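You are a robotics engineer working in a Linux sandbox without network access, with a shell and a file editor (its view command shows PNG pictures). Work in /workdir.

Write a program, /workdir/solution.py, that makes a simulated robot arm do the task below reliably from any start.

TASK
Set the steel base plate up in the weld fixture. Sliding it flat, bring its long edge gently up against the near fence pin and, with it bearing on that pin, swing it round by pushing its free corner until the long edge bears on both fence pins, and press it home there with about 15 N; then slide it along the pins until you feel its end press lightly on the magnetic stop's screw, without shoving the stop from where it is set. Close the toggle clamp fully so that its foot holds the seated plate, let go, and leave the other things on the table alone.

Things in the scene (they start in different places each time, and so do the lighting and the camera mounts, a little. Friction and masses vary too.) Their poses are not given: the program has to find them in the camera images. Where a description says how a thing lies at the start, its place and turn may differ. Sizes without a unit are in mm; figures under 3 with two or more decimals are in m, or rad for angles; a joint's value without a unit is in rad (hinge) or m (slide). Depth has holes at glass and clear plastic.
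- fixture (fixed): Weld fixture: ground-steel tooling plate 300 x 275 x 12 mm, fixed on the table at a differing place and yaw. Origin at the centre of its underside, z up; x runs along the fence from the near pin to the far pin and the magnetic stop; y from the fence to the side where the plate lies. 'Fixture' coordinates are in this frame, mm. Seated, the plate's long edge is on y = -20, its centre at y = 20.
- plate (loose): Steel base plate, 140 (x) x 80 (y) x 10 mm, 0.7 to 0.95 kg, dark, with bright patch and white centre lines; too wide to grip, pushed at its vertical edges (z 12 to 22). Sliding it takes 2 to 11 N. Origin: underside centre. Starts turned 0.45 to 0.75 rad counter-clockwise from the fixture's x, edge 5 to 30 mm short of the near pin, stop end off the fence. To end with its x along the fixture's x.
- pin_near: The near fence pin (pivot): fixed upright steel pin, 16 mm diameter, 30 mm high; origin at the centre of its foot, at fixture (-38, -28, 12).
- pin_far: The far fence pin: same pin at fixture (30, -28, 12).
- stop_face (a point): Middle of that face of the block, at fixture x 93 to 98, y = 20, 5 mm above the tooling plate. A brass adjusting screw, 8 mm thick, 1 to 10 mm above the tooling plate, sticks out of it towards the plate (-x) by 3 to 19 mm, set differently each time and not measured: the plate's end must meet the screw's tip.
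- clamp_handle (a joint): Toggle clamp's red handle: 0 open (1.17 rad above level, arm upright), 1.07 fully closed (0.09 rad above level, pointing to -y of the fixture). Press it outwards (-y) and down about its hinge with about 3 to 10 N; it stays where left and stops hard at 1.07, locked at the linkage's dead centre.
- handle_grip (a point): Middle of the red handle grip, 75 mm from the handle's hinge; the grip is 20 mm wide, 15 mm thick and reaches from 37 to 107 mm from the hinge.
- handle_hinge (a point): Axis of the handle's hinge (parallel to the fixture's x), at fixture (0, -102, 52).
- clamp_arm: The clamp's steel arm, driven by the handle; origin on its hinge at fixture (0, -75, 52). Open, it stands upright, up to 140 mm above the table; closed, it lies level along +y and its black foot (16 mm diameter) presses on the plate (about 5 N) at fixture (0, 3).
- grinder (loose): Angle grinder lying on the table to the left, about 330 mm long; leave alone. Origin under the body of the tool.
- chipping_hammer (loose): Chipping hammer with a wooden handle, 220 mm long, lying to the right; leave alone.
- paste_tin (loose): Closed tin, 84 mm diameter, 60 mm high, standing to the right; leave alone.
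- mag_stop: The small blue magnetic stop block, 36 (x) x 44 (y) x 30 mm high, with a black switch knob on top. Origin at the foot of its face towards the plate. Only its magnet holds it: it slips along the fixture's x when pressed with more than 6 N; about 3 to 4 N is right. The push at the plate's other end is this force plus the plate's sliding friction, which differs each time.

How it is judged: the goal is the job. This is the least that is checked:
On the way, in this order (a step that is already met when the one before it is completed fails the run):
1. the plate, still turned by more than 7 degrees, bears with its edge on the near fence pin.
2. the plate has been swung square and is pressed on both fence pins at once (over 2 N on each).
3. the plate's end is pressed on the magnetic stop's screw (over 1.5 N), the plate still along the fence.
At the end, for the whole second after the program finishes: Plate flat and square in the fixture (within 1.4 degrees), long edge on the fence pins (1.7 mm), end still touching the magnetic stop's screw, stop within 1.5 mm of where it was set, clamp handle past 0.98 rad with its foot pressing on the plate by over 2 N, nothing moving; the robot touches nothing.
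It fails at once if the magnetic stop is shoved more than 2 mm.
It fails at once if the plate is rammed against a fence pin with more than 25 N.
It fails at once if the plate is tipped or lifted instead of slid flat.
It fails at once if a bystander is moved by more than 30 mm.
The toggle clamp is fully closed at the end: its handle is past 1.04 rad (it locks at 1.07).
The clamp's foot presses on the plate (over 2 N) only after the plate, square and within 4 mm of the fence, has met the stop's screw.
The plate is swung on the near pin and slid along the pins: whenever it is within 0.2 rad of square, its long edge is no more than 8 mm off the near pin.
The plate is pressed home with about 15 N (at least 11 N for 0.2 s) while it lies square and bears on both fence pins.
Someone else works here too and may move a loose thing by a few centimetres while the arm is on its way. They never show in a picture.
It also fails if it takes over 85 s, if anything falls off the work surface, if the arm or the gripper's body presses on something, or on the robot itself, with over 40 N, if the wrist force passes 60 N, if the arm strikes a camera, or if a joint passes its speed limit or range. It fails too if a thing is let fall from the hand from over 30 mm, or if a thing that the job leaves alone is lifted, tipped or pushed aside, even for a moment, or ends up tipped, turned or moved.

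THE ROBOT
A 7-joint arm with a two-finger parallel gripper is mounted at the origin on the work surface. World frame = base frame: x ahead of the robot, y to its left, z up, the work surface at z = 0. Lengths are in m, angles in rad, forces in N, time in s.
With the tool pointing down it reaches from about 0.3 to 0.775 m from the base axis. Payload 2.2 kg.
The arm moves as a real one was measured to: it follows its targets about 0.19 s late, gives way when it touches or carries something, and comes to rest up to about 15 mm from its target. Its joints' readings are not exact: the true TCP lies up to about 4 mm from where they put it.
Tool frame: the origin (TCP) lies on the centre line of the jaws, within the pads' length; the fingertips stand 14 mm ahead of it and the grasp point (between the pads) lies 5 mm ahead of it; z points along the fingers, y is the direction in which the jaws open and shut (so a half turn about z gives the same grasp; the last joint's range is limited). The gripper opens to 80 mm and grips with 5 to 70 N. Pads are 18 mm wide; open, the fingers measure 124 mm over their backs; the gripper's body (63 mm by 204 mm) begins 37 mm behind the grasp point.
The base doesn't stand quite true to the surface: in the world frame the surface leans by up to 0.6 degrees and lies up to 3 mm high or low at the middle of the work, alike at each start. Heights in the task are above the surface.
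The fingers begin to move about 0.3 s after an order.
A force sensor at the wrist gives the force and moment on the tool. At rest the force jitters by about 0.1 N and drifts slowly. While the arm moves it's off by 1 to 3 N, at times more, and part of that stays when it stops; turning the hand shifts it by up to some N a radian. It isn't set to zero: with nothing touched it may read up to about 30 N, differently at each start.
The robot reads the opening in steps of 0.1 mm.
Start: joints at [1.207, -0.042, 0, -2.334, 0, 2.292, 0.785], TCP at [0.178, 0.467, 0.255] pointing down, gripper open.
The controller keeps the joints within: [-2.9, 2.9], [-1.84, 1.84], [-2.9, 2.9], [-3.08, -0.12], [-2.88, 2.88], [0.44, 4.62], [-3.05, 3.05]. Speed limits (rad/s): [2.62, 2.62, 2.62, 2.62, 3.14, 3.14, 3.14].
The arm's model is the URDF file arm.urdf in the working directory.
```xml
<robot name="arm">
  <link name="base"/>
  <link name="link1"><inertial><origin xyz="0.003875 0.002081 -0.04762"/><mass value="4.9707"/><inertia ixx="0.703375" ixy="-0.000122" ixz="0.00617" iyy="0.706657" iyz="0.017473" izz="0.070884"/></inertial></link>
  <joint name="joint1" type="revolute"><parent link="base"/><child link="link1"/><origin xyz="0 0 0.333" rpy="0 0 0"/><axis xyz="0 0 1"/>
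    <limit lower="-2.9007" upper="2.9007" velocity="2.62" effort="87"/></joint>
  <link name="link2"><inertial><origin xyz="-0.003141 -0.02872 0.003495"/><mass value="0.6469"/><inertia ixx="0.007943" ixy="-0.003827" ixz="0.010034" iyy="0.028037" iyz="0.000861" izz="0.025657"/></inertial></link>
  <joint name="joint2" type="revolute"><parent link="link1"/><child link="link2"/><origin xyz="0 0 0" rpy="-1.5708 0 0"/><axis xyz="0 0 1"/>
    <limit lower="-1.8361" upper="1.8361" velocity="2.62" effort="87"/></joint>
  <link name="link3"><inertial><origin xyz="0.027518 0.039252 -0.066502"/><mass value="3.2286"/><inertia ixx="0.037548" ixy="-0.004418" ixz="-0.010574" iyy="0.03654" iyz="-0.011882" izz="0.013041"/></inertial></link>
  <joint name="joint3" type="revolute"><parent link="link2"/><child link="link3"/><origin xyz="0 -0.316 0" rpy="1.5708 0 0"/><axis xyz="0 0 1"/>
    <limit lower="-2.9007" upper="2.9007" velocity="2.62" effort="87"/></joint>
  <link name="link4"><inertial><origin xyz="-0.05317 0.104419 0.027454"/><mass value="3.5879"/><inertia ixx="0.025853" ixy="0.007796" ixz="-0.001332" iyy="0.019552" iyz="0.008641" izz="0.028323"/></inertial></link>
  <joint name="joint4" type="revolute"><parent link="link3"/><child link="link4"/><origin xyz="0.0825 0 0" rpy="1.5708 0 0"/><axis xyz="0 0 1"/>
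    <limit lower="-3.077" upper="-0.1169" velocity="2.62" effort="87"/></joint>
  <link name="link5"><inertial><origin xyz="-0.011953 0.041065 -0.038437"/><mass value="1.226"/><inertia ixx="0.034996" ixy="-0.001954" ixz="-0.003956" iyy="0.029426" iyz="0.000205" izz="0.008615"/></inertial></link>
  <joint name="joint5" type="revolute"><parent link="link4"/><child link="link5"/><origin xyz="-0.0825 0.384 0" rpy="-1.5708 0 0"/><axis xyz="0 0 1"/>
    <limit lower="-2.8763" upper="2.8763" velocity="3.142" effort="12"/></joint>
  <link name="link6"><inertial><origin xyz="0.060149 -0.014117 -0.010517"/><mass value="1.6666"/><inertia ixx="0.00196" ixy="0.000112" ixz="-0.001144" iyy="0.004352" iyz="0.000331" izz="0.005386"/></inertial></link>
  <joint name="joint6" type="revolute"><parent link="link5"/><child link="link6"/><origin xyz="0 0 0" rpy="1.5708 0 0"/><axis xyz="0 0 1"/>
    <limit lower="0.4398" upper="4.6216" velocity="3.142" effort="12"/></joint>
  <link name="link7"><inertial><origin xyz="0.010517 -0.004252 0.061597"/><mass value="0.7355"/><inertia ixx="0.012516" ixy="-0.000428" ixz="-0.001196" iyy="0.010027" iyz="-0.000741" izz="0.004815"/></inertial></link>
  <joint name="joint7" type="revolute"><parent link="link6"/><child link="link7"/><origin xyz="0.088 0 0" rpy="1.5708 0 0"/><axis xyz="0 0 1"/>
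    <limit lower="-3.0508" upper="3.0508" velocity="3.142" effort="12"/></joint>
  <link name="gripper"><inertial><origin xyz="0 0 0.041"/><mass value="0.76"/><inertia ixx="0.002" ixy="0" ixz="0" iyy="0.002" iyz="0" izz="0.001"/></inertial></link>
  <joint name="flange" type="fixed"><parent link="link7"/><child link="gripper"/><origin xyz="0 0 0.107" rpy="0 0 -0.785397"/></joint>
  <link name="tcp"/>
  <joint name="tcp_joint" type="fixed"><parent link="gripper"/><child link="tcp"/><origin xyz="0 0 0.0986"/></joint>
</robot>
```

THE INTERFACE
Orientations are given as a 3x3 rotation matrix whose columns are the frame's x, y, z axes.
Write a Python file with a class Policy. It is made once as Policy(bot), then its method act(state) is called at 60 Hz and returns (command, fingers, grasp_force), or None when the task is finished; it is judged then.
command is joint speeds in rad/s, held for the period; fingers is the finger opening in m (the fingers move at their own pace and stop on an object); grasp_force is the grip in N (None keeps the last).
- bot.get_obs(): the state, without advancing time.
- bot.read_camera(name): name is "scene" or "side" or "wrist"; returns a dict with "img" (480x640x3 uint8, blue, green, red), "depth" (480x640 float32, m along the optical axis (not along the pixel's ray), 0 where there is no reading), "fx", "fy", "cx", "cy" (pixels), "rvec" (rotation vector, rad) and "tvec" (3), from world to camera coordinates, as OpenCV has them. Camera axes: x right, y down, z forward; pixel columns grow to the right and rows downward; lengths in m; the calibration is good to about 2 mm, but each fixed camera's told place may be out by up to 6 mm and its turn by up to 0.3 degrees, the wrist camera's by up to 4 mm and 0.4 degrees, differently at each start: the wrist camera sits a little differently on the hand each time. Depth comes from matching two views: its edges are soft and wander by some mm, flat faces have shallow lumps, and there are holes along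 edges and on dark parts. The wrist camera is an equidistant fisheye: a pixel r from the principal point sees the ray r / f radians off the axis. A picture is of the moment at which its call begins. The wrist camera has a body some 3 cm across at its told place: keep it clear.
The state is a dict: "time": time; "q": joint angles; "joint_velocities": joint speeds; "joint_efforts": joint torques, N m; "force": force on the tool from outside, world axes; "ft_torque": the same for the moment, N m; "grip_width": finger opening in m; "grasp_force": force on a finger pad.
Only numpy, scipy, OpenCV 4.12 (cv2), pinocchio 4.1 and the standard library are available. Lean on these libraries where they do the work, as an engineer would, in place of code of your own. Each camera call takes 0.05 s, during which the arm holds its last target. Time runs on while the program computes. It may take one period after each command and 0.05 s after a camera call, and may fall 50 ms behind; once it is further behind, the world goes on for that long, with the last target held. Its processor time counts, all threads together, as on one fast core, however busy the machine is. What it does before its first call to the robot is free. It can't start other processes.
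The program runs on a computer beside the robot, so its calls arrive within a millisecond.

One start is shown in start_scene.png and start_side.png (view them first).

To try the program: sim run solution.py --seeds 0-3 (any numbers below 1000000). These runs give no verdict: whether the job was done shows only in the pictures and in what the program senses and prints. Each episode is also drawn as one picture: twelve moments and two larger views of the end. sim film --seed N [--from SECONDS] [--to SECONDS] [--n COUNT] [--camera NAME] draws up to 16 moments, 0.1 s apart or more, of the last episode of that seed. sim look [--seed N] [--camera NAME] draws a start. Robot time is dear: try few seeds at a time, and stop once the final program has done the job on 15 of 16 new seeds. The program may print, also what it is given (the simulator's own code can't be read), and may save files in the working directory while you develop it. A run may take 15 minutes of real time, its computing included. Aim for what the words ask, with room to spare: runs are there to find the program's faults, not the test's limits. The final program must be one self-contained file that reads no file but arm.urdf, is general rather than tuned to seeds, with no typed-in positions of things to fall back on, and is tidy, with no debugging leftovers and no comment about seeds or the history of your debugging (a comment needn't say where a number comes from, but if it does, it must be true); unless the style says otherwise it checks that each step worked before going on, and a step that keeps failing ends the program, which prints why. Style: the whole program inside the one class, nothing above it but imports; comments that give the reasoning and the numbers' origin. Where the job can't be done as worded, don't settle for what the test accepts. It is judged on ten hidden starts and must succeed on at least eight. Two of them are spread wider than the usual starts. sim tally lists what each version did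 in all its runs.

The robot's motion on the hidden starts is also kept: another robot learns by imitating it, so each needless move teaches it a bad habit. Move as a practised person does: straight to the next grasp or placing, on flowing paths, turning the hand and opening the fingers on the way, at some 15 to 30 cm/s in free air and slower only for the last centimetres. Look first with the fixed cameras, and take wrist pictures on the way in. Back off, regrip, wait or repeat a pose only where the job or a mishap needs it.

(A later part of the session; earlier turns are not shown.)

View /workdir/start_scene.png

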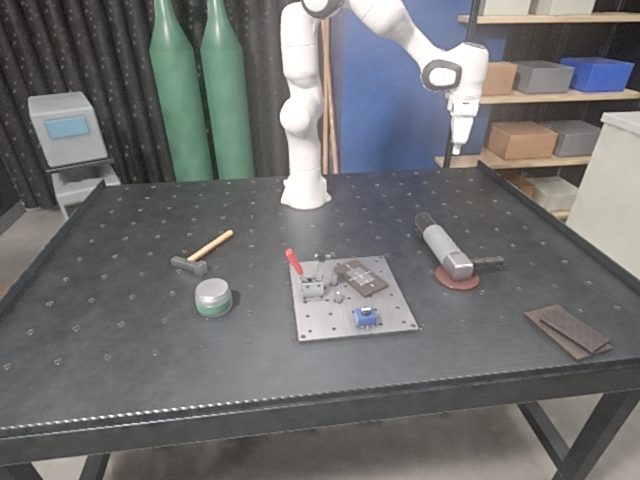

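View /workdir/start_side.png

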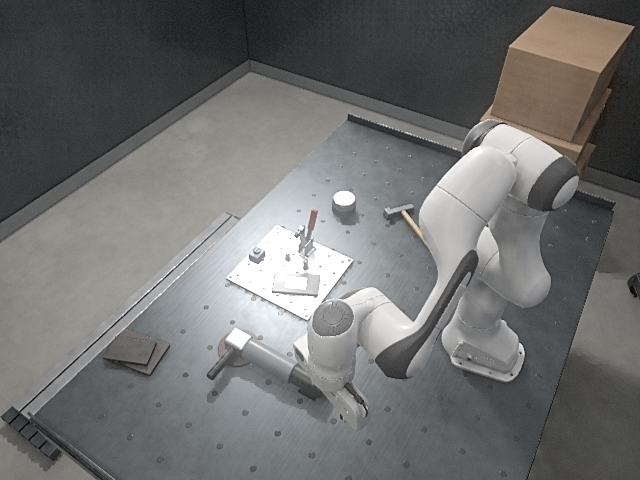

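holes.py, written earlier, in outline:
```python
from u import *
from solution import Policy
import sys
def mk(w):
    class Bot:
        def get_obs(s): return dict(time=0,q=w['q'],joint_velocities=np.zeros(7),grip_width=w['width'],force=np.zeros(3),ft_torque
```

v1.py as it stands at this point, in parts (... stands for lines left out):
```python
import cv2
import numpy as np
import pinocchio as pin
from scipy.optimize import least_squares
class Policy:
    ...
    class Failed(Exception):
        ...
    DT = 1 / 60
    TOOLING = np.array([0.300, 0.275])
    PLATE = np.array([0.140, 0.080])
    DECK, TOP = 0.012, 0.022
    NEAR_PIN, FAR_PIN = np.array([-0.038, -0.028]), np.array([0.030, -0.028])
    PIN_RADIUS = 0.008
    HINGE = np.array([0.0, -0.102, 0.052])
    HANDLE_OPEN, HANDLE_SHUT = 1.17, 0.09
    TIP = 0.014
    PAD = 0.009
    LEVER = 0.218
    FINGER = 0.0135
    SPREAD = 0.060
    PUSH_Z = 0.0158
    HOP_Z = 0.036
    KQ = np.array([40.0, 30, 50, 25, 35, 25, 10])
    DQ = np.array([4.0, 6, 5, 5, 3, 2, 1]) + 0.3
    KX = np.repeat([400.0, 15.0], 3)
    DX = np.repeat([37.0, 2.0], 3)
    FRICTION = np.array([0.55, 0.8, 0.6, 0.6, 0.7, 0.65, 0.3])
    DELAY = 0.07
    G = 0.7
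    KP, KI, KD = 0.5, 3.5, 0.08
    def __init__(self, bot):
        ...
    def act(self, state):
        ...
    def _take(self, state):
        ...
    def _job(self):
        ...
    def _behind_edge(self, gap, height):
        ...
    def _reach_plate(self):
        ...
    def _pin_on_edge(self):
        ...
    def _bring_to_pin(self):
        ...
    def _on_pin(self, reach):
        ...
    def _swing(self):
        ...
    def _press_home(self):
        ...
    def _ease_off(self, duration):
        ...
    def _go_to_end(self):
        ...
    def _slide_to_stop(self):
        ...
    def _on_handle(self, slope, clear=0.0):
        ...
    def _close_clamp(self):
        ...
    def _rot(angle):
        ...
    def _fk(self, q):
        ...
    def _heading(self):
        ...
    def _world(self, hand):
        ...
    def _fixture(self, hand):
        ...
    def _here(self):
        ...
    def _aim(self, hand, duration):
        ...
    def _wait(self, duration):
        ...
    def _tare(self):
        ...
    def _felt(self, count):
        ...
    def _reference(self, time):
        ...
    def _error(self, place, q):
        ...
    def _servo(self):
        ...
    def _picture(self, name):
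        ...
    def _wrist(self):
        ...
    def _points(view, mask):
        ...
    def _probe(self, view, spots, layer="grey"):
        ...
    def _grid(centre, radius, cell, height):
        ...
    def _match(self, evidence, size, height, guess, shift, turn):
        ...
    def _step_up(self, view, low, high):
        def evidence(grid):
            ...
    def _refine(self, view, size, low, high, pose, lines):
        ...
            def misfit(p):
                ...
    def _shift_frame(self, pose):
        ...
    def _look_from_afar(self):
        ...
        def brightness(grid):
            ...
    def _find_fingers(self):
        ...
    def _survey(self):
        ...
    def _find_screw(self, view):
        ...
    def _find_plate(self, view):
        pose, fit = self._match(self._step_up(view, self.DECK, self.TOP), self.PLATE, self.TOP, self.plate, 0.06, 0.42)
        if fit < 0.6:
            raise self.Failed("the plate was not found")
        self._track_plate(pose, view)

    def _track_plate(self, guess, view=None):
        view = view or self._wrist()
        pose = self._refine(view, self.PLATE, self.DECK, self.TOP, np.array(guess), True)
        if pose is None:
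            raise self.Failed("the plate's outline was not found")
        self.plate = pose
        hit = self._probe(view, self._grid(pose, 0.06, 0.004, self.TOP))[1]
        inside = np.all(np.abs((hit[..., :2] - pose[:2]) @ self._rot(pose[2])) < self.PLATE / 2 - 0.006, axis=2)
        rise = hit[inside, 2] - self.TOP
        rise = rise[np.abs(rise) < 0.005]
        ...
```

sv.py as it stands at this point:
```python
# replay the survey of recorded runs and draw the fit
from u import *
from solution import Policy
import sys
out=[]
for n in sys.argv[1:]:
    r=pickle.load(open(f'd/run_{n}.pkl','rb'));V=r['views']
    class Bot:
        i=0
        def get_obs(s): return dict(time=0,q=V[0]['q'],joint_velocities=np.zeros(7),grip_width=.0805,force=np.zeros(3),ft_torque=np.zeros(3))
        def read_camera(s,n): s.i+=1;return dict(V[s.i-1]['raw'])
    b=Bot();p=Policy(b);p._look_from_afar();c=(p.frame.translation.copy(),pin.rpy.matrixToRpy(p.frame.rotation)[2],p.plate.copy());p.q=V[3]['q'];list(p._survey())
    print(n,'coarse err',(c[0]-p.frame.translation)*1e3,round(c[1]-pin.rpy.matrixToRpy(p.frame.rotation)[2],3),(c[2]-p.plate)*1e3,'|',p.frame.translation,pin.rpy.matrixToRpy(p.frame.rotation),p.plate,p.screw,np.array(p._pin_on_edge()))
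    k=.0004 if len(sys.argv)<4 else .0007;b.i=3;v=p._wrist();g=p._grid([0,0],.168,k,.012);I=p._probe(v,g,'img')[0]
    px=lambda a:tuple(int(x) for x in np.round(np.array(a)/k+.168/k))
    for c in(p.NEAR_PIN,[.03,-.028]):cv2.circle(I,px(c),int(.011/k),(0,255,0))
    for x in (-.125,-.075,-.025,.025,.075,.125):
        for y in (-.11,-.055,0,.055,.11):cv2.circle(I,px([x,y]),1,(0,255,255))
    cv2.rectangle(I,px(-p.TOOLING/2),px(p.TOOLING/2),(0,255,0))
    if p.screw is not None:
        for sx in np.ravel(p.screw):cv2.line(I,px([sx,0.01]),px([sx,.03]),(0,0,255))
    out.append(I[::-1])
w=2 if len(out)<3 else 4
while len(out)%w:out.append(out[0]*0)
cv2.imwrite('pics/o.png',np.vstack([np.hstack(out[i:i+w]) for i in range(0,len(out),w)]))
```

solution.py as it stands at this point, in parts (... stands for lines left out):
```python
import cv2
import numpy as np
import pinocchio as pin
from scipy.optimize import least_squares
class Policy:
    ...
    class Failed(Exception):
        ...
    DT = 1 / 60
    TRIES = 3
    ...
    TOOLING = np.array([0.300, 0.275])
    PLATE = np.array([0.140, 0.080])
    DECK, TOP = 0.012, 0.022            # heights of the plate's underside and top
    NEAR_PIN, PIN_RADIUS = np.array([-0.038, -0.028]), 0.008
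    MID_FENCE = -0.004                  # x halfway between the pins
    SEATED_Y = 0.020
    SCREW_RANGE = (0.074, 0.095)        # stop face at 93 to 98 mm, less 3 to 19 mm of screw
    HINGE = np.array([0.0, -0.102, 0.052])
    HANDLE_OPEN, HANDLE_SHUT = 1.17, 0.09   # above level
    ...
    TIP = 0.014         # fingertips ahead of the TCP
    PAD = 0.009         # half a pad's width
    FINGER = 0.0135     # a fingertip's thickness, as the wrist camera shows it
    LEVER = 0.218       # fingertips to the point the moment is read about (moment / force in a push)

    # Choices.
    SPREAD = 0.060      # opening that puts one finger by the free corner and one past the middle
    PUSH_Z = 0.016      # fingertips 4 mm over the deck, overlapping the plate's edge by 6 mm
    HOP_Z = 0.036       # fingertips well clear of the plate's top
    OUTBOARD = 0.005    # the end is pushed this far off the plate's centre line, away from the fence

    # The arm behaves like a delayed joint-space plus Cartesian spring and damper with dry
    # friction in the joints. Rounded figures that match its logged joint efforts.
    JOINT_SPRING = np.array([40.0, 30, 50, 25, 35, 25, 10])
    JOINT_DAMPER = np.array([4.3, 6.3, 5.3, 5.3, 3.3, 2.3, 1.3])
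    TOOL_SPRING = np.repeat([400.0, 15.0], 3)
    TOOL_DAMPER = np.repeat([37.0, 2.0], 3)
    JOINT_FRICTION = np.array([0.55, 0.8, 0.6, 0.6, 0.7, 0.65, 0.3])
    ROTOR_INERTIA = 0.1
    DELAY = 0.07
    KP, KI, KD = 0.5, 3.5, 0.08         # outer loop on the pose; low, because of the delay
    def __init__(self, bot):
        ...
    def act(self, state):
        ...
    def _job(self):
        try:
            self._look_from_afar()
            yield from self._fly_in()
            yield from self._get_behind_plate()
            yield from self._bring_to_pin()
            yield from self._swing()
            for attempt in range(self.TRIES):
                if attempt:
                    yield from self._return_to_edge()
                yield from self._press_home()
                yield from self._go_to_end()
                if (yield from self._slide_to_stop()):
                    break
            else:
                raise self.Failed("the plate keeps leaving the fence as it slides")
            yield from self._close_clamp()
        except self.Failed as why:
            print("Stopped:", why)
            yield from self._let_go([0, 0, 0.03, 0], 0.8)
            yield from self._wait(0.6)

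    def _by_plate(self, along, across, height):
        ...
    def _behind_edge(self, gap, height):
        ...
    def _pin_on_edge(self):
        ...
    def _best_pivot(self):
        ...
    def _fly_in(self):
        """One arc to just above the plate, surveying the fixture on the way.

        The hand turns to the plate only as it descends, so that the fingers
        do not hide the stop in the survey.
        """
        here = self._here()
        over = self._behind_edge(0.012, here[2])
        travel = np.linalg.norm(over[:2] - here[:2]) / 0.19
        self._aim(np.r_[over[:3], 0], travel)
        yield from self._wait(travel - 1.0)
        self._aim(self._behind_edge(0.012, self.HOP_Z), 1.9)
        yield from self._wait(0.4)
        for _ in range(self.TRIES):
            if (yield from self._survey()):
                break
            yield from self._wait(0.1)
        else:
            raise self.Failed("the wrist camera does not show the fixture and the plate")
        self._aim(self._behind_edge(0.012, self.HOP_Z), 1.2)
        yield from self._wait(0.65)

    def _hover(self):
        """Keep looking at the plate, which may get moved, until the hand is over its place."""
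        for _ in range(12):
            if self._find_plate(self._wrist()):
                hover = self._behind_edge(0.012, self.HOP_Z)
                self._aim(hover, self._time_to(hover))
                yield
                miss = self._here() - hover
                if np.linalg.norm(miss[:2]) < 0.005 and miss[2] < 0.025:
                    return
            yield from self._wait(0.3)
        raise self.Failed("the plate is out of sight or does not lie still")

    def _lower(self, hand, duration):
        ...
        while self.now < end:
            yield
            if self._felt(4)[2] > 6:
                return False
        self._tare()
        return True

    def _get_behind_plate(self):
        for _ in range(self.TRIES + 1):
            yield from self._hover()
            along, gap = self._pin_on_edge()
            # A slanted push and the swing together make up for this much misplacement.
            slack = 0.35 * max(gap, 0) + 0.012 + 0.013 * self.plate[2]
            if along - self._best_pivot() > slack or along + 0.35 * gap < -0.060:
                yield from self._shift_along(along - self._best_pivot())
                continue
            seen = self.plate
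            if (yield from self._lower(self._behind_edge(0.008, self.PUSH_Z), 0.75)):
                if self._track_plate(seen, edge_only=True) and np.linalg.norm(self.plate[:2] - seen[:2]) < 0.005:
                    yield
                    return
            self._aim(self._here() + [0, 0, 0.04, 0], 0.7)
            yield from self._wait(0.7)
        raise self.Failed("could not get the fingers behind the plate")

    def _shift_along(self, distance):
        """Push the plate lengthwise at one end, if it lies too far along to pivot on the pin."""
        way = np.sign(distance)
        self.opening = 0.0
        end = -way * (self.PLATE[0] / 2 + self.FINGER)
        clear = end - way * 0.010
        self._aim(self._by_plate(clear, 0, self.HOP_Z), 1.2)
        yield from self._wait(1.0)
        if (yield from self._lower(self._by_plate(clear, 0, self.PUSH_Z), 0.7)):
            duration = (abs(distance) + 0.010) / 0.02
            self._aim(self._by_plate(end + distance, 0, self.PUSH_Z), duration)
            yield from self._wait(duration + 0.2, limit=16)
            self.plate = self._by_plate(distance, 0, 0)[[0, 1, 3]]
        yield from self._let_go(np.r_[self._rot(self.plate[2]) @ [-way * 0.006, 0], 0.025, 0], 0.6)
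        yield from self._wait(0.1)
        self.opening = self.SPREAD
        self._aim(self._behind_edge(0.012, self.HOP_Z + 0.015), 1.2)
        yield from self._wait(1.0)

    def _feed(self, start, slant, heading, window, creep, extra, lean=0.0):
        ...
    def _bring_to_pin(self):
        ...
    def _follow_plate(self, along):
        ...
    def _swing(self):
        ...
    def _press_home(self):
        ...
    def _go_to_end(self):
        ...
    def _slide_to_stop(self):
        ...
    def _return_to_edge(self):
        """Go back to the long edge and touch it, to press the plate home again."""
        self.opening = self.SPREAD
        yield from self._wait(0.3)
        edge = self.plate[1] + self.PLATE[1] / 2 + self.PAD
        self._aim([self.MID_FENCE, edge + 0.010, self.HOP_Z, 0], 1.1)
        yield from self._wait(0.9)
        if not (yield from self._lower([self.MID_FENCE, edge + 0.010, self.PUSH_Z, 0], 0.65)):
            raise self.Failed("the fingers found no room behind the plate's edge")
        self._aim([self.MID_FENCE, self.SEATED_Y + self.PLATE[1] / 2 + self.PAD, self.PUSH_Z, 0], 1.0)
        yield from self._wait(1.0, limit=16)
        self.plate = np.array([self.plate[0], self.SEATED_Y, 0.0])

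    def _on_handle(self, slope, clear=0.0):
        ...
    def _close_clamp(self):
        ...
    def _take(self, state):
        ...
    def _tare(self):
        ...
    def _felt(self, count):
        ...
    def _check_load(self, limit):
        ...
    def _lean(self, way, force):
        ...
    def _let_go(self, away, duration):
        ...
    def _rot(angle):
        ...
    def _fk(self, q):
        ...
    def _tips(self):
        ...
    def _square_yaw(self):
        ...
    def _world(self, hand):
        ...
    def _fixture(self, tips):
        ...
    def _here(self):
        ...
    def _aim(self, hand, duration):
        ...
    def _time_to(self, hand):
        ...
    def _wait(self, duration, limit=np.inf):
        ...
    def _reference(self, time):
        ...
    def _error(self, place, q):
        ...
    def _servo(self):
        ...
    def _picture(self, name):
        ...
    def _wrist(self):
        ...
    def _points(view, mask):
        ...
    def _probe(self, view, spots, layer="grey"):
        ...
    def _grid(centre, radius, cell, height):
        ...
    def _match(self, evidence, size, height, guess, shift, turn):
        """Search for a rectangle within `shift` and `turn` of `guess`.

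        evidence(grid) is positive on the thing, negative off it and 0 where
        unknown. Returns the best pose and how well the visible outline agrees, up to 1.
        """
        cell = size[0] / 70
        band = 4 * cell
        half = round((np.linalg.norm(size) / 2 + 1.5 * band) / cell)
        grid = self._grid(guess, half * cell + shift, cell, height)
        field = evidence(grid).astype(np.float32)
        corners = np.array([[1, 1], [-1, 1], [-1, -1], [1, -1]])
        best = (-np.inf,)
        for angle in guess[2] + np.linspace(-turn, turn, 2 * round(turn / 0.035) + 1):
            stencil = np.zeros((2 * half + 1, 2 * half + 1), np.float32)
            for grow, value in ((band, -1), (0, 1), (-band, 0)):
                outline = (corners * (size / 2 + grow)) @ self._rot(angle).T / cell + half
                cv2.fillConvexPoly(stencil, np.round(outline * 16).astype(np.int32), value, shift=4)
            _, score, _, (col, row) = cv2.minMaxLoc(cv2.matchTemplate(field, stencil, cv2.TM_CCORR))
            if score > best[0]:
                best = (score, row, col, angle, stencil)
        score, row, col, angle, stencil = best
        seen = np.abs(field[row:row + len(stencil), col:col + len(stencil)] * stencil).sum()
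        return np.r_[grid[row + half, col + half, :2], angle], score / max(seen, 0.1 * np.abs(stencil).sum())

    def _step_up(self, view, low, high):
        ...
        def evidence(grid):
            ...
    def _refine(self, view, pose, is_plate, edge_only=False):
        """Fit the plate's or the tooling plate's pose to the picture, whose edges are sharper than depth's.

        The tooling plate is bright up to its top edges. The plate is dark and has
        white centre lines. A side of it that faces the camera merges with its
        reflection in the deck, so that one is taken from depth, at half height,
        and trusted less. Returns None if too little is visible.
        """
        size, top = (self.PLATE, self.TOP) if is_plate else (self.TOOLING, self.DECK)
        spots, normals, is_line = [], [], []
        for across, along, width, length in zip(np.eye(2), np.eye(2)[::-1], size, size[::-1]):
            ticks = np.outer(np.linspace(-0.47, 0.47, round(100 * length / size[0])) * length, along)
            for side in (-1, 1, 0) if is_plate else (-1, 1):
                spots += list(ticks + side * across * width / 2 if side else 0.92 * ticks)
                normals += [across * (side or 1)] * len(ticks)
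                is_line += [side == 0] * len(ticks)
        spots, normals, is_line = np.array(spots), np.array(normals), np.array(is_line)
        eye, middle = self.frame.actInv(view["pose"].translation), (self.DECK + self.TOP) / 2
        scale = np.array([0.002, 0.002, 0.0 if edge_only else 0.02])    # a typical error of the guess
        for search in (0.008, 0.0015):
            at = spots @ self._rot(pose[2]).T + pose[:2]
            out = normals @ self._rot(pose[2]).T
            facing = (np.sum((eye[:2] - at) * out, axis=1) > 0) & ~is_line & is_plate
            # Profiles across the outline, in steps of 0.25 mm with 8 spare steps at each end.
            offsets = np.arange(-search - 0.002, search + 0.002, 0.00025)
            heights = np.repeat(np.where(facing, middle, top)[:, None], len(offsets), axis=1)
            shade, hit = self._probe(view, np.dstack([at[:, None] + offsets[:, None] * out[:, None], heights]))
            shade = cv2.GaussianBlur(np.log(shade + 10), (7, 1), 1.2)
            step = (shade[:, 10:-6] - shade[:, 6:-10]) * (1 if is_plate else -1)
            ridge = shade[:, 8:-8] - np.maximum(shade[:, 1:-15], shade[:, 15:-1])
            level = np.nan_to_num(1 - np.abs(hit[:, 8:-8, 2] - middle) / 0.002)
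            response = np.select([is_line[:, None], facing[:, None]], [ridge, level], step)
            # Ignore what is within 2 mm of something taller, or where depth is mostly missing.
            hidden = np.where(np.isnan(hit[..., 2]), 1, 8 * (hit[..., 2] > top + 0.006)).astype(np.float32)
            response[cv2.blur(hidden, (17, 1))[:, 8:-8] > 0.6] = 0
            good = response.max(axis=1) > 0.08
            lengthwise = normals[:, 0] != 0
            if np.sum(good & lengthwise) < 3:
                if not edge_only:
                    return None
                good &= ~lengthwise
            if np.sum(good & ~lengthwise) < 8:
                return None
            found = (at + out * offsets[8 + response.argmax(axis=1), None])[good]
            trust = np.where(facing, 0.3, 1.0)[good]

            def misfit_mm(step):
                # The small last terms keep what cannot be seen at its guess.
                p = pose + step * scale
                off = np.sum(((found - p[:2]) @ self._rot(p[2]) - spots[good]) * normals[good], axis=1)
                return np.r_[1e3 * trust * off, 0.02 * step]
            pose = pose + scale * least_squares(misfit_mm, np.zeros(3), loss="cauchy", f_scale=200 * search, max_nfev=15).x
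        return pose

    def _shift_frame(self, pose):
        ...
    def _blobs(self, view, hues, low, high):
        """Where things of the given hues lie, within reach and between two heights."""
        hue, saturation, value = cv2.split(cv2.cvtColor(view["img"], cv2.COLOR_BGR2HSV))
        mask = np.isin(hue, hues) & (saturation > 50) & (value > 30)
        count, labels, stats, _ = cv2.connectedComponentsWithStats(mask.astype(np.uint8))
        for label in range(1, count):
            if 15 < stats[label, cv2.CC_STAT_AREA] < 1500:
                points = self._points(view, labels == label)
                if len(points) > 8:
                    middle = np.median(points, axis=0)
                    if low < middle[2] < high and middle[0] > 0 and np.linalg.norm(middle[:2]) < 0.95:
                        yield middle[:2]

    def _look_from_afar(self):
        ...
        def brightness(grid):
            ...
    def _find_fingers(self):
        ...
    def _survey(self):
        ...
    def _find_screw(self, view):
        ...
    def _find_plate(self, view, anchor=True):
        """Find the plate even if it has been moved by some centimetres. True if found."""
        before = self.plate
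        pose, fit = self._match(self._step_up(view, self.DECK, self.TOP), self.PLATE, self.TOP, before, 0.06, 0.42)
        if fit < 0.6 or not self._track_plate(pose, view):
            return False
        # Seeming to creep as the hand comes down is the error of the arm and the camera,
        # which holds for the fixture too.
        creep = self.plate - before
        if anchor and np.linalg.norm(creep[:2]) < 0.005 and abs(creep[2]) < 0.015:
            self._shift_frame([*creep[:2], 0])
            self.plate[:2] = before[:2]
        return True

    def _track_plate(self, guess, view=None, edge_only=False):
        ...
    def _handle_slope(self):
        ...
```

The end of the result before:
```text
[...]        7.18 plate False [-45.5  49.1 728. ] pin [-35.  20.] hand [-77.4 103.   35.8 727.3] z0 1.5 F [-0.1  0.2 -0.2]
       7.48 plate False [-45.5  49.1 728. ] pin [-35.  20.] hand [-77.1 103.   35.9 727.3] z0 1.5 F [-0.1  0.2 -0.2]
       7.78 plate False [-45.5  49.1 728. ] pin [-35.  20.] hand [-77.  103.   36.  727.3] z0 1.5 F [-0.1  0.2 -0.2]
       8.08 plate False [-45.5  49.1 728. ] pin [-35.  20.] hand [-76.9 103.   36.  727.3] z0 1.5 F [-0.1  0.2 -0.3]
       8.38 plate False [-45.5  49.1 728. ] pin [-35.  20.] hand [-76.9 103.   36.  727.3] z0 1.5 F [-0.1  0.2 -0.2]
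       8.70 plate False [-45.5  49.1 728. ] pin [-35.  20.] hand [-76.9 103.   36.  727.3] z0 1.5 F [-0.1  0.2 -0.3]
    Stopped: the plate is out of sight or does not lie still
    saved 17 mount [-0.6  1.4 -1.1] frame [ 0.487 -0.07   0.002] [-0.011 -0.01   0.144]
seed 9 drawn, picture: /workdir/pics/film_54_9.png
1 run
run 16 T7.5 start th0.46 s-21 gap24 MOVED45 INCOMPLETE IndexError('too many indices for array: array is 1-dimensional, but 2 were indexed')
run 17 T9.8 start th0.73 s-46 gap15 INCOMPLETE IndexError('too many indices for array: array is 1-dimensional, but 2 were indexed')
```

```bash
cd /workdir; python3 - <<'E'
s=open('solution.py').read()
def rep(a,b):
    global s
    assert a in s,a
    s=s.replace(a,b)
rep('''    OUTBOARD =''','''    LOOK_Z = 0.055      # from here the wrist camera still sees both of the plate's centre lines
    OUTBOARD =''')
rep("self._behind_edge(0.012, self.HOP_Z + 0.015)","self._behind_edge(0.012, self.LOOK_Z)")
s=s.replace("self._behind_edge(0.012, self.HOP_Z)","self._behind_edge(0.012, self.LOOK_Z)")
rep("self._behind_edge(0.008, self.PUSH_Z), 0.75)","self._behind_edge(0.008, self.PUSH_Z), 0.9)")
rep('''                    return
            yield from self._wait(0.3)
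''','''                    return
            else:
                self._aim(self._behind_edge(0.012, 2 * self.LOOK_Z), 0.6)
            yield from self._wait(0.3)
''')
rep("miss[2] < 0.025:","miss[2] < 0.03:")
rep('''        if fit < 0.6 or not self._track_plate(pose, view):
            return False
''','''        if fit < 0.6:
            return False
        # The fingers may hide both ends, so the short centre line settles the lengthwise place.
        strip = self._grid([0, 0], 0.065, 0.0005, self.TOP)
        strip = strip[np.abs(strip[:, 0, 1]) < 0.034][::4]
        along = strip[0, :, 0].copy()
        strip[..., :2] = strip[..., :2] @ self._rot(pose[2]).T + pose[:2]
        shade, hit = self._probe(view, strip)
        ridge = cv2.morphologyEx(np.log(shade + 10), cv2.MORPH_TOPHAT, np.ones((1, 7)))
        ridge[~(np.abs(hit[..., 2] - self.TOP) < 0.003)] = 0
        pose[:2] += self._rot(pose[2])[:, 0] * along[cv2.blur(ridge, (7, 1)).sum(axis=0).argmax()]
        if not self._track_plate(pose, view):
            return False
''')
rep("good = response.max(axis=1) > 0.08","good = response.max(axis=1) > np.where(is_line, 0.15, 0.08)")
rep('''            pose = pose + scale * least_squares(misfit_mm, np.zeros(3), loss="cauchy", f_scale=200 * search, max_nfev=15).x
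        return pose
''','''            fit = least_squares(misfit_mm, np.zeros(3), loss="cauchy", f_scale=200 * search, max_nfev=15)
            pose = pose + scale * fit.x
        return pose if np.median(np.abs(fit.fun)) < 0.5 else None
''')
rep('''        mask = np.isin(hue, hues) & (saturation > 50) & (value > 30)
''','''        mask = np.isin(hue, hues) & (saturation > 60) & (value > 35)
''')
open('solution.py','w').write(s)
E
cat > rf.py <<'E'
# re-find the plate in recorded approach pictures from badly wrong guesses
from holes import *
import time
rng=np.random.default_rng(0)
for n in sys.argv[1:]:
  V=pickle.load(open(f'd/run_{n}.pkl','rb'))['views'];truth=V[4]['out']
  for i,w in enumerate(V):
    if w['stage']!='_get_behind_plate':continue
    p=mk(w);z=p._here()[2]
    if z<.03:continue
    res=[];t=time.time()
    for k in range(4):
        p.frame=pin.SE3(w['frame']);p.plate=truth+rng.uniform(-1,1,3)*[.04,.04,.25];ok=p._find_plate(p._wrist(),anchor=False);res.append('%.1f/%.0f'%(np.linalg.norm(p.plate[:2]-truth[:2])*1e3,(p.plate[2]-truth[2])*1e3) if ok else 'FAIL')
    print(n,i,'z%.0f'%(z*1e3),res,int((time.time()-t)*250),'ms')
E
python3 rf.py 5 7 11 13 14 16 17; python3 sv.py 7 10 11 12 13 14 15 17 | cut -c1-200
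```

View /workdir/pics/o.png

```text
5 4 z117 ['0.2/1', '0.2/0', '0.2/0', '0.2/0'] 73 ms
5 5 z59 ['1.5/2', '1.5/2', '1.5/2', '1.5/2'] 67 ms
5 7 z57 ['2.3/0', '2.3/1', '2.2/1', '2.2/1'] 64 ms
5 9 z57 ['2.2/1', '2.2/1', '2.2/2', '2.2/1'] 65 ms
5 11 z56 ['2.2/1', '2.2/2', '2.2/1', '2.2/2'] 70 ms
7 4 z118 ['0.2/1', '0.2/1', '0.2/1', '0.2/1'] 67 ms
7 5 z59 ['0.9/1', '0.9/2', '0.9/2', '0.9/2'] 64 ms
11 4 z118 ['0.5/2', '0.5/2', '0.5/2', '0.5/2'] 69 ms
11 5 z59 ['1.0/2', '1.0/2', '1.0/3', '1.0/3'] 70 ms
13 4 z118 ['0.1/0', '0.1/0', '0.1/0', '0.1/0'] 63 ms
13 5 z59 ['1.5/2', '1.5/2', '1.5/2', '1.5/2'] 62 ms
14 4 z117 ['0.0/-1', '0.0/-0', '0.0/-0', '0.0/-0'] 62 ms
14 5 z60 ['1.6/2', '1.6/2', '1.6/1', '1.6/1'] 61 ms
16 4 z118 ['0.0/-0', '0.0/0', '0.0/0', '0.0/0'] 56 ms
16 5 z59 ['0.6/0', '0.6/-0', '0.6/-0', '0.6/-0'] 59 ms
16 6 z36 ['0.5/-0', '0.5/1', '0.5/-0', '0.5/3'] 58 ms
16 7 z33 ['0.8/-5', '0.7/-4', '0.8/-5', '0.8/-6'] 59 ms
16 8 z36 ['1.0/0', '1.0/1', '1.0/-1', '1.0/-1'] 59 ms
16 9 z39 ['0.8/3', '0.9/5', '0.9/4', '0.9/4'] 59 ms
16 10 z36 ['1.1/-11', '1.1/-10', '1.1/-10', '1.0/-9'] 58 ms
16 11 z34 ['0.9/3', '0.8/2', '0.8/5', '0.7/3'] 59 ms
16 12 z35 ['1.2/3', '1.1/2', '1.2/3', '1.1/4'] 59 ms
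16 13 z39 ['0.9/1', '0.9/1', '1.0/2', '0.9/1'] 59 ms
16 14 z36 ['0.9/-8', '0.8/-6', '0.9/-8', '0.8/-4'] 59 ms
16 15 z33 ['1.0/-5', '0.9/-1', '0.9/-2', 'FAIL'] 54 ms
17 4 z118 ['0.0/0', '0.0/0', '0.1/0', '0.0/0'] 70 ms
17 5 z59 ['2.9/0', '2.9/-0', '2.9/0', '2.9/-0'] 66 ms
17 6 z61 ['4.3/-1', '4.3/-1', '4.3/-1', '4.3/-2'] 69 ms
17 7 z50 ['3.4/-2', '3.4/-2', '3.4/-2', '3.4/-2'] 65 ms
17 8 z35 ['4.9/0', 'FAIL', '4.9/1', 'FAIL'] 49 ms
17 9 z35 ['FAIL', '4.8/-2', 'FAIL', '4.8/-2'] 48 ms
17 10 z35 ['4.9/-2', '4.9/-2', 'FAIL', 'FAIL'] 49 ms
17 11 z36 ['FAIL', '4.9/-11', 'FAIL', 'FAIL'] 43 ms
17 12 z36 ['4.7/0', 'FAIL', '4.7/2', 'FAIL'] 49 ms
17 13 z36 ['4.8/-1', '4.8/-3', '4.9/-2', '4.8/-2'] 58 ms
17 14 z36 ['4.9/-6', '5.0/-2', 'FAIL', 'FAIL'] 48 ms
17 15 z36 ['FAIL', '4.8/1', 'FAIL', 'FAIL'] 44 ms
17 16 z36 ['FAIL', '4.8/-1', '4.8/1', 'FAIL'] 48 ms
17 17 z36 ['FAIL', '4.8/2', '4.8/1', '4.8/0'] 54 ms
7 coarse err [-3.3107  3.4662 -2.2576] -0.014 [-2.1451  7.9762 -6.4663] | [0.5452 0.0031 0.0023] [-0.0092 -0.0181 -0.202 ] [-0.0459  0.048   0.4665] 0.0795 [-0.0272  0.0234]
10 coarse err [-3.6783  0.6551 -1.9033] -0.0 [ 11.6073  -1.5477 -38.0073] | [0.5182 0.1039 0.0019] [-0.0094 -0.0166 -0.1055] [-0.0516  0.0455  0.463 ] 0.07200000000000001 [-0.0207  0.0239]
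11 coarse err [-14.918    6.7176  -2.8264] -0.029 [ 1.8119  4.3948 61.737 ] | [0.5925 0.0892 0.0028] [-0.0107 -0.0146 -0.2014] [-0.0458  0.0456  0.5033] 0.0835 [-0.0287  0.0202]
12 coarse err [ 0.6292  3.6726 -2.7775] -0.004 [-4.9912  4.1532 -1.816 ] | [0.5324 0.017  0.0028] [-0.0148 -0.0097  0.0472] [-0.051   0.0458  0.4968] 0.08850000000000001 [-0.0238  0.0231]
13 coarse err [-7.4149  2.5347 -1.9191] -0.01 [ 9.8277 -5.808  16.5478] | [0.4728 0.0505 0.0019] [-0.0125 -0.0124 -0.0557] [-0.0418  0.0478  0.5485] 0.08943 [-0.0363  0.0187]
14 coarse err [-6.2948  5.9031 -4.5069] -0.022 [-4.6317  1.6393  8.6838] | [0.5658 0.1183 0.0045] [-0.0127 -0.0172 -0.1276] [-0.0494  0.0504  0.6963] 0.08159000000000001 [-0.0415  0.0194]
15 coarse err [ 2.4303 -4.8216 -3.2142] -0.006 [-12.9492   4.3907   2.6491] | [0.5303 0.0001 0.0032] [-0.0155 -0.0142  0.1473] [-0.0431  0.0456  0.5624] 0.0815 [-0.035  0.017]
17 coarse err [-10.1113   4.6723  -2.7328] 0.016 [ 17.2966   1.8841 -22.0514] | [ 0.4895 -0.0742  0.0027] [-0.011  -0.0105  0.1439] [-0.0453  0.0501  0.7271] 0.0815 [-0.0465  0.0152]
```

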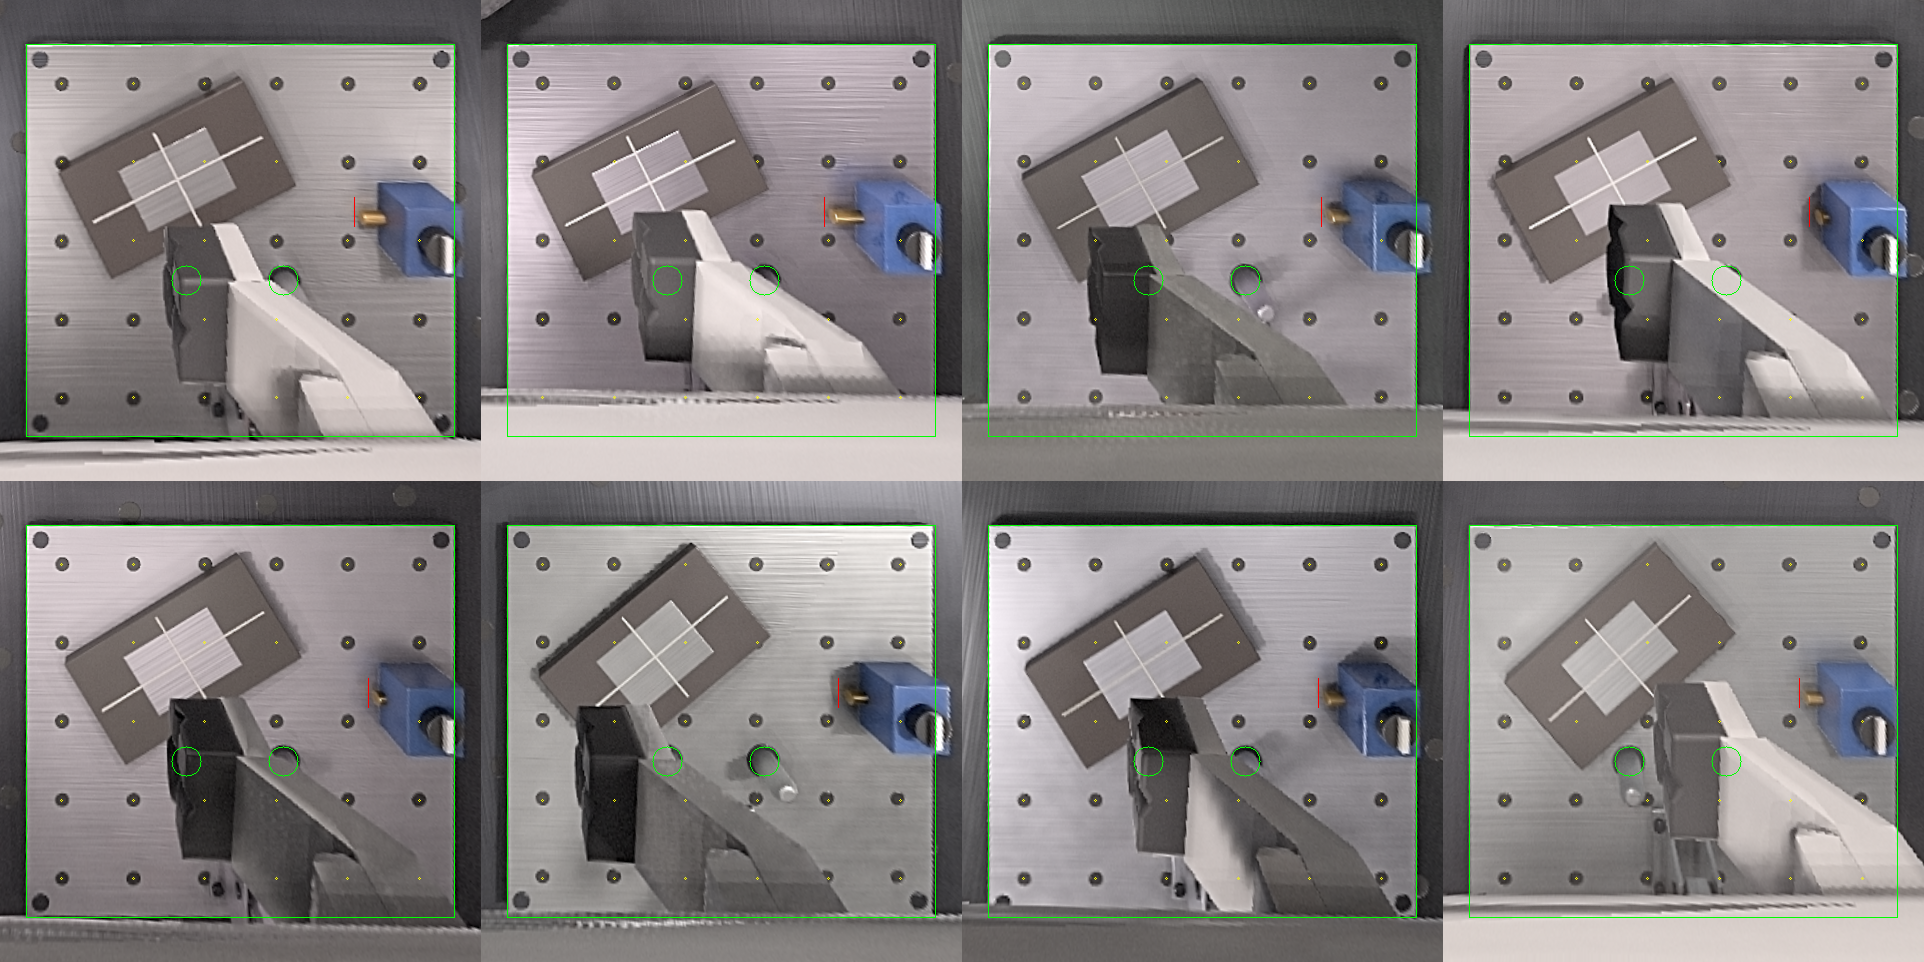

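```bash
cd /workdir; sed -i 's/round(turn \/ 0.035)/round(turn \/ 0.05)/' solution.py
tail -n 10 f1.py | sed -n '/^class Policy(Policy)/,$p' > f1_tail.py; sed -n '/^class Policy(Policy)/,$p' f2.py | sed 's/s.HOP_Z/s.LOOK_Z/' > f2_tail.py; sed -n '/^class Policy(Policy)/,$p' f1.py > f1_tail.py
cat solution.py dbg_tail.py f1_tail.py > f1.py; cat solution.py dbg_tail.py f2_tail.py > f2.py
sim run f1.py --seeds 5; sim run f2.py --seeds 9; python3 audit.py 18 19
```

```text
seed 5: ran (34.04 s, 0.06 s of it while the program computed)
  peaks (forces smoothed over 0.04 s; joint_speed as a share of its limit): {'wrist_N': 16.25, 'joint_speed': 0.32}
  printed:
    0.15 _fly_in [-370.3  327.6  239.7 -267.1] drag 11.0 74.0
       1.67 plate True [-51.7  45.5 462.1] pin [-20.5  23.9] hand [-102.4  136.3  227.7   -6.9] z0 1.9 F [ 0.7 -1.5 -1.8]
    2.32 _get_behind_plate [-50.8  91.2 129.5 320.5] drag 11.0 72.5
       2.32 plate True [-53.1  46.4 465.8] pin [-19.9  25.3] hand [-50.7  91.2 130.4 320.5] z0 0.9 F [ 0.5 -1.4 -1.1]
       2.68 plate True [-53.6  46.6 466.6] pin [-19.6  25.6] hand [-62.3  96.7  75.9 442.7] z0 1.0 F [ 0.6 -1.6 -0.1]
       3.05 plate True [-53.4  47.  468.7] pin [-20.1  25.8] hand [-70.9 106.4  55.1 465.2] z0 1.1 F [ 0.5 -1.4 -1.1]
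    3.12 _shift_along [-70.7 105.9  54.7 465.9] drag 11.0 72.5
       8.62 plate True [-84.8  30.3 460. ] pin [16.1 25. ] hand [-94.4  88.7  54.1 469.2] z0 1.1 F [-0.3  0.1  0.6]
    8.68 _shift_along [-98.   89.8  54.7 469.3] drag 11.0 72.5
       15.22 plate True [-33.6  55.7 457.7] pin [-41.   25.1] hand [-55.8 107.6  53.8 461.3] z0 1.0 F [0.1 0.2 0.9]
       16.18 plate True [-34.7  55.6 457.7] pin [-39.9  25.5] hand [-49.4 112.   16.1 456.2] z0 1.0 F [-0.  -0.   0.1]
    16.25 _bring_to_pin [-49.4 112.   16.  456.2] drag 11.0 72.5
       18.53 plate True [-23.1  34.  457.8] pin [-40.8   1. ] hand [-33.5  83.6  15.8 457.8] z0 0.8 F [-2.   5.   1.4]
    18.53 _swing [-33.5  83.6  15.8 457.8] drag 3.3 72.5
       19.25 plate True [-23.3  30.1 361.1] pin [-34.3   1.1] hand [-29.6  80.2  16.6 361.1] z0 0.7 F [-0.7  3.  -0.9]
    20.60 _press_home [-0.4 70.  16.  19. ] drag 3.3 72.5
    22.02 _go_to_end [ 0.7 68.7 15.8  6. ] drag 3.3 72.5
       23.92 plate True [-11.8  21.5   4.4] pin [-26.4   1.4] hand [-108.7   25.2   16.4   -0.2] z0 0.8 F [0.  0.  0.3]
    23.98 _slide_to_stop [-108.5   25.3   15.9   -0.2] drag 3.3 72.5
       27.03 plate True [ 1.6 21.5  5.7] pin [-39.9   1.3] hand [-84.9  26.1  16.1   4.3] z0 0.6 F [0.3 0.1 0.9]
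    27.10 _close_clamp [-87.5  25.9  16.5   4. ] drag 3.2 71.6
       handle slope 0.095
    saved 18 mount [2.3 1.1 1.9] frame [0.518 0.105 0.001] [-0.009 -0.016 -0.106]
seed 5 drawn, picture: /workdir/pics/film_55_5.png
1 run
seed 9: ran (27.42 s, 0.05 s of it while the program computed)
  peaks (forces smoothed over 0.04 s; joint_speed as a share of its limit): {'wrist_N': 24.95, 'joint_speed': 0.41}
  printed:
    0.15 _fly_in [-228.4  571.2  239.7 -496.3] drag 11.0 74.0
       2.23 plate True [-45.3  50.1 727.2] pin [-46.5  15.2] hand [-78.8 147.1 225.4  -9.6] z0 2.8 F [ 0.5 -0.2 -2.8]
    2.88 _get_behind_plate [-70.9 105.7 129.3 424.4] drag 11.0 74.0
       2.88 plate True [-47.1  52.9 730.3] pin [-47.2  18.3] hand [-70.9 105.7 130.1 424.4] z0 2.0 F [ 0.2  0.1 -1.9]
       3.25 plate True [-45.5  50.5 732. ] pin [-46.9  15.4] hand [-76.2 102.4  76.1 647.4] z0 1.7 F [ 0.1  0.1 -3.6]
       5.43 plate True [-45.5  49.4 727.9] pin [-35.  20.] hand [-53.7  77.6  60.5 731.7] z0 1.6 F [-0.2  0.2  0.6]
       5.80 plate True [-45.5  50.  729.3] pin [-35.  20.] hand [-70.7  93.7  56.3 728.9] z0 1.6 F [-0.1  0.  -0.1]
       6.77 plate True [-45.3  49.5 729.3] pin [-46.2  14.6] hand [-74.5 100.6  15.8 726.7] z0 1.6 F [-0.  0.  0.]
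    6.83 _bring_to_pin [-74.5 100.6  15.7 726.7] drag 11.0 74.0
       8.93 plate True [-33.3  39.1 727.4] pin [-48.1  -1.1] hand [-55.9  84.1  15.6 727.4] z0 1.7 F [-7.5  5.2  4.9]
    8.93 _swing [-55.9  84.1  15.6 727.4] drag 6.8 74.0
       9.63 plate True [-29.1  37.2 639.3] pin [-46.  -1.] hand [-47.8  84.   15.8 639.3] z0 1.4 F [-5.   3.8  3.2]
       10.35 plate True [-19.8  31.1 421. ] pin [-40.8  -1.5] hand [-27.8  81.   15.7 421. ] z0 1.3 F [-3.4  3.7  1.1]
       11.05 plate True [-13.9  24.2 212.9] pin [-34.6  -2. ] hand [-11.5  74.7  15.7 212.9] z0 1.3 F [ 0.2  6.2 -0.6]
    11.90 _press_home [-2.6 67.6 15.7 22.1] drag 6.8 74.0
    13.18 _go_to_end [-1.4 66.  15.8  5.7] drag 6.8 74.0
       15.08 plate True [-14.4  18.9   4.5] pin [-23.8  -1.2] hand [-107.1   24.9   15.8   -1.4] z0 1.6 F [ 0.  -0.  -0.2]
    15.15 _slide_to_stop [-107.    24.9   15.3   -1.4] drag 6.8 74.0
       20.35 plate True [12.1 19.   4.5] pin [-50.3  -1.3] hand [-74.   22.6  16.2   4.1] z0 1.3 F [ 0.3 -0.1  0.1]
    20.42 _close_clamp [-76.9  22.8  16.6   4.5] drag 6.6 82.1
       handle slope 0.095
    saved 19 mount [-0.6  1.4 -1.1] frame [ 0.487 -0.071  0.001] [-0.011 -0.011  0.144]
seed 9 drawn, picture: /workdir/pics/film_56_9.png
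1 run
run 18 T32.5 start th0.46 s-21 gap24 | drag3.3 swingN 2.4..6.4 gap1.0..1.1 | press 14.6 cop-4 | screw+3.4 z15.6..16.6 Fz>-1.2 | end61.2 ang-0 gaps -0.1 -0.1 | end74.8 ang2 gaps 0.1 0.2 est75.5 | stop -0.5 0.1 | handle [0.095]
run 19 T25.9 start th0.73 s-46 gap15 | drag6.8 swingN 4.1..9.3 gap-2.0..-1.0 | press 17.8 cop-11 | screw+3.3 z15.5..16.0 Fz>-1.9 | end56.6 ang1 gaps 0.0 0.1 | end83.4 ang0 gaps 0.4 0.4 est77.0 | stop -0.2 -0.1 | handle [0.095]
```

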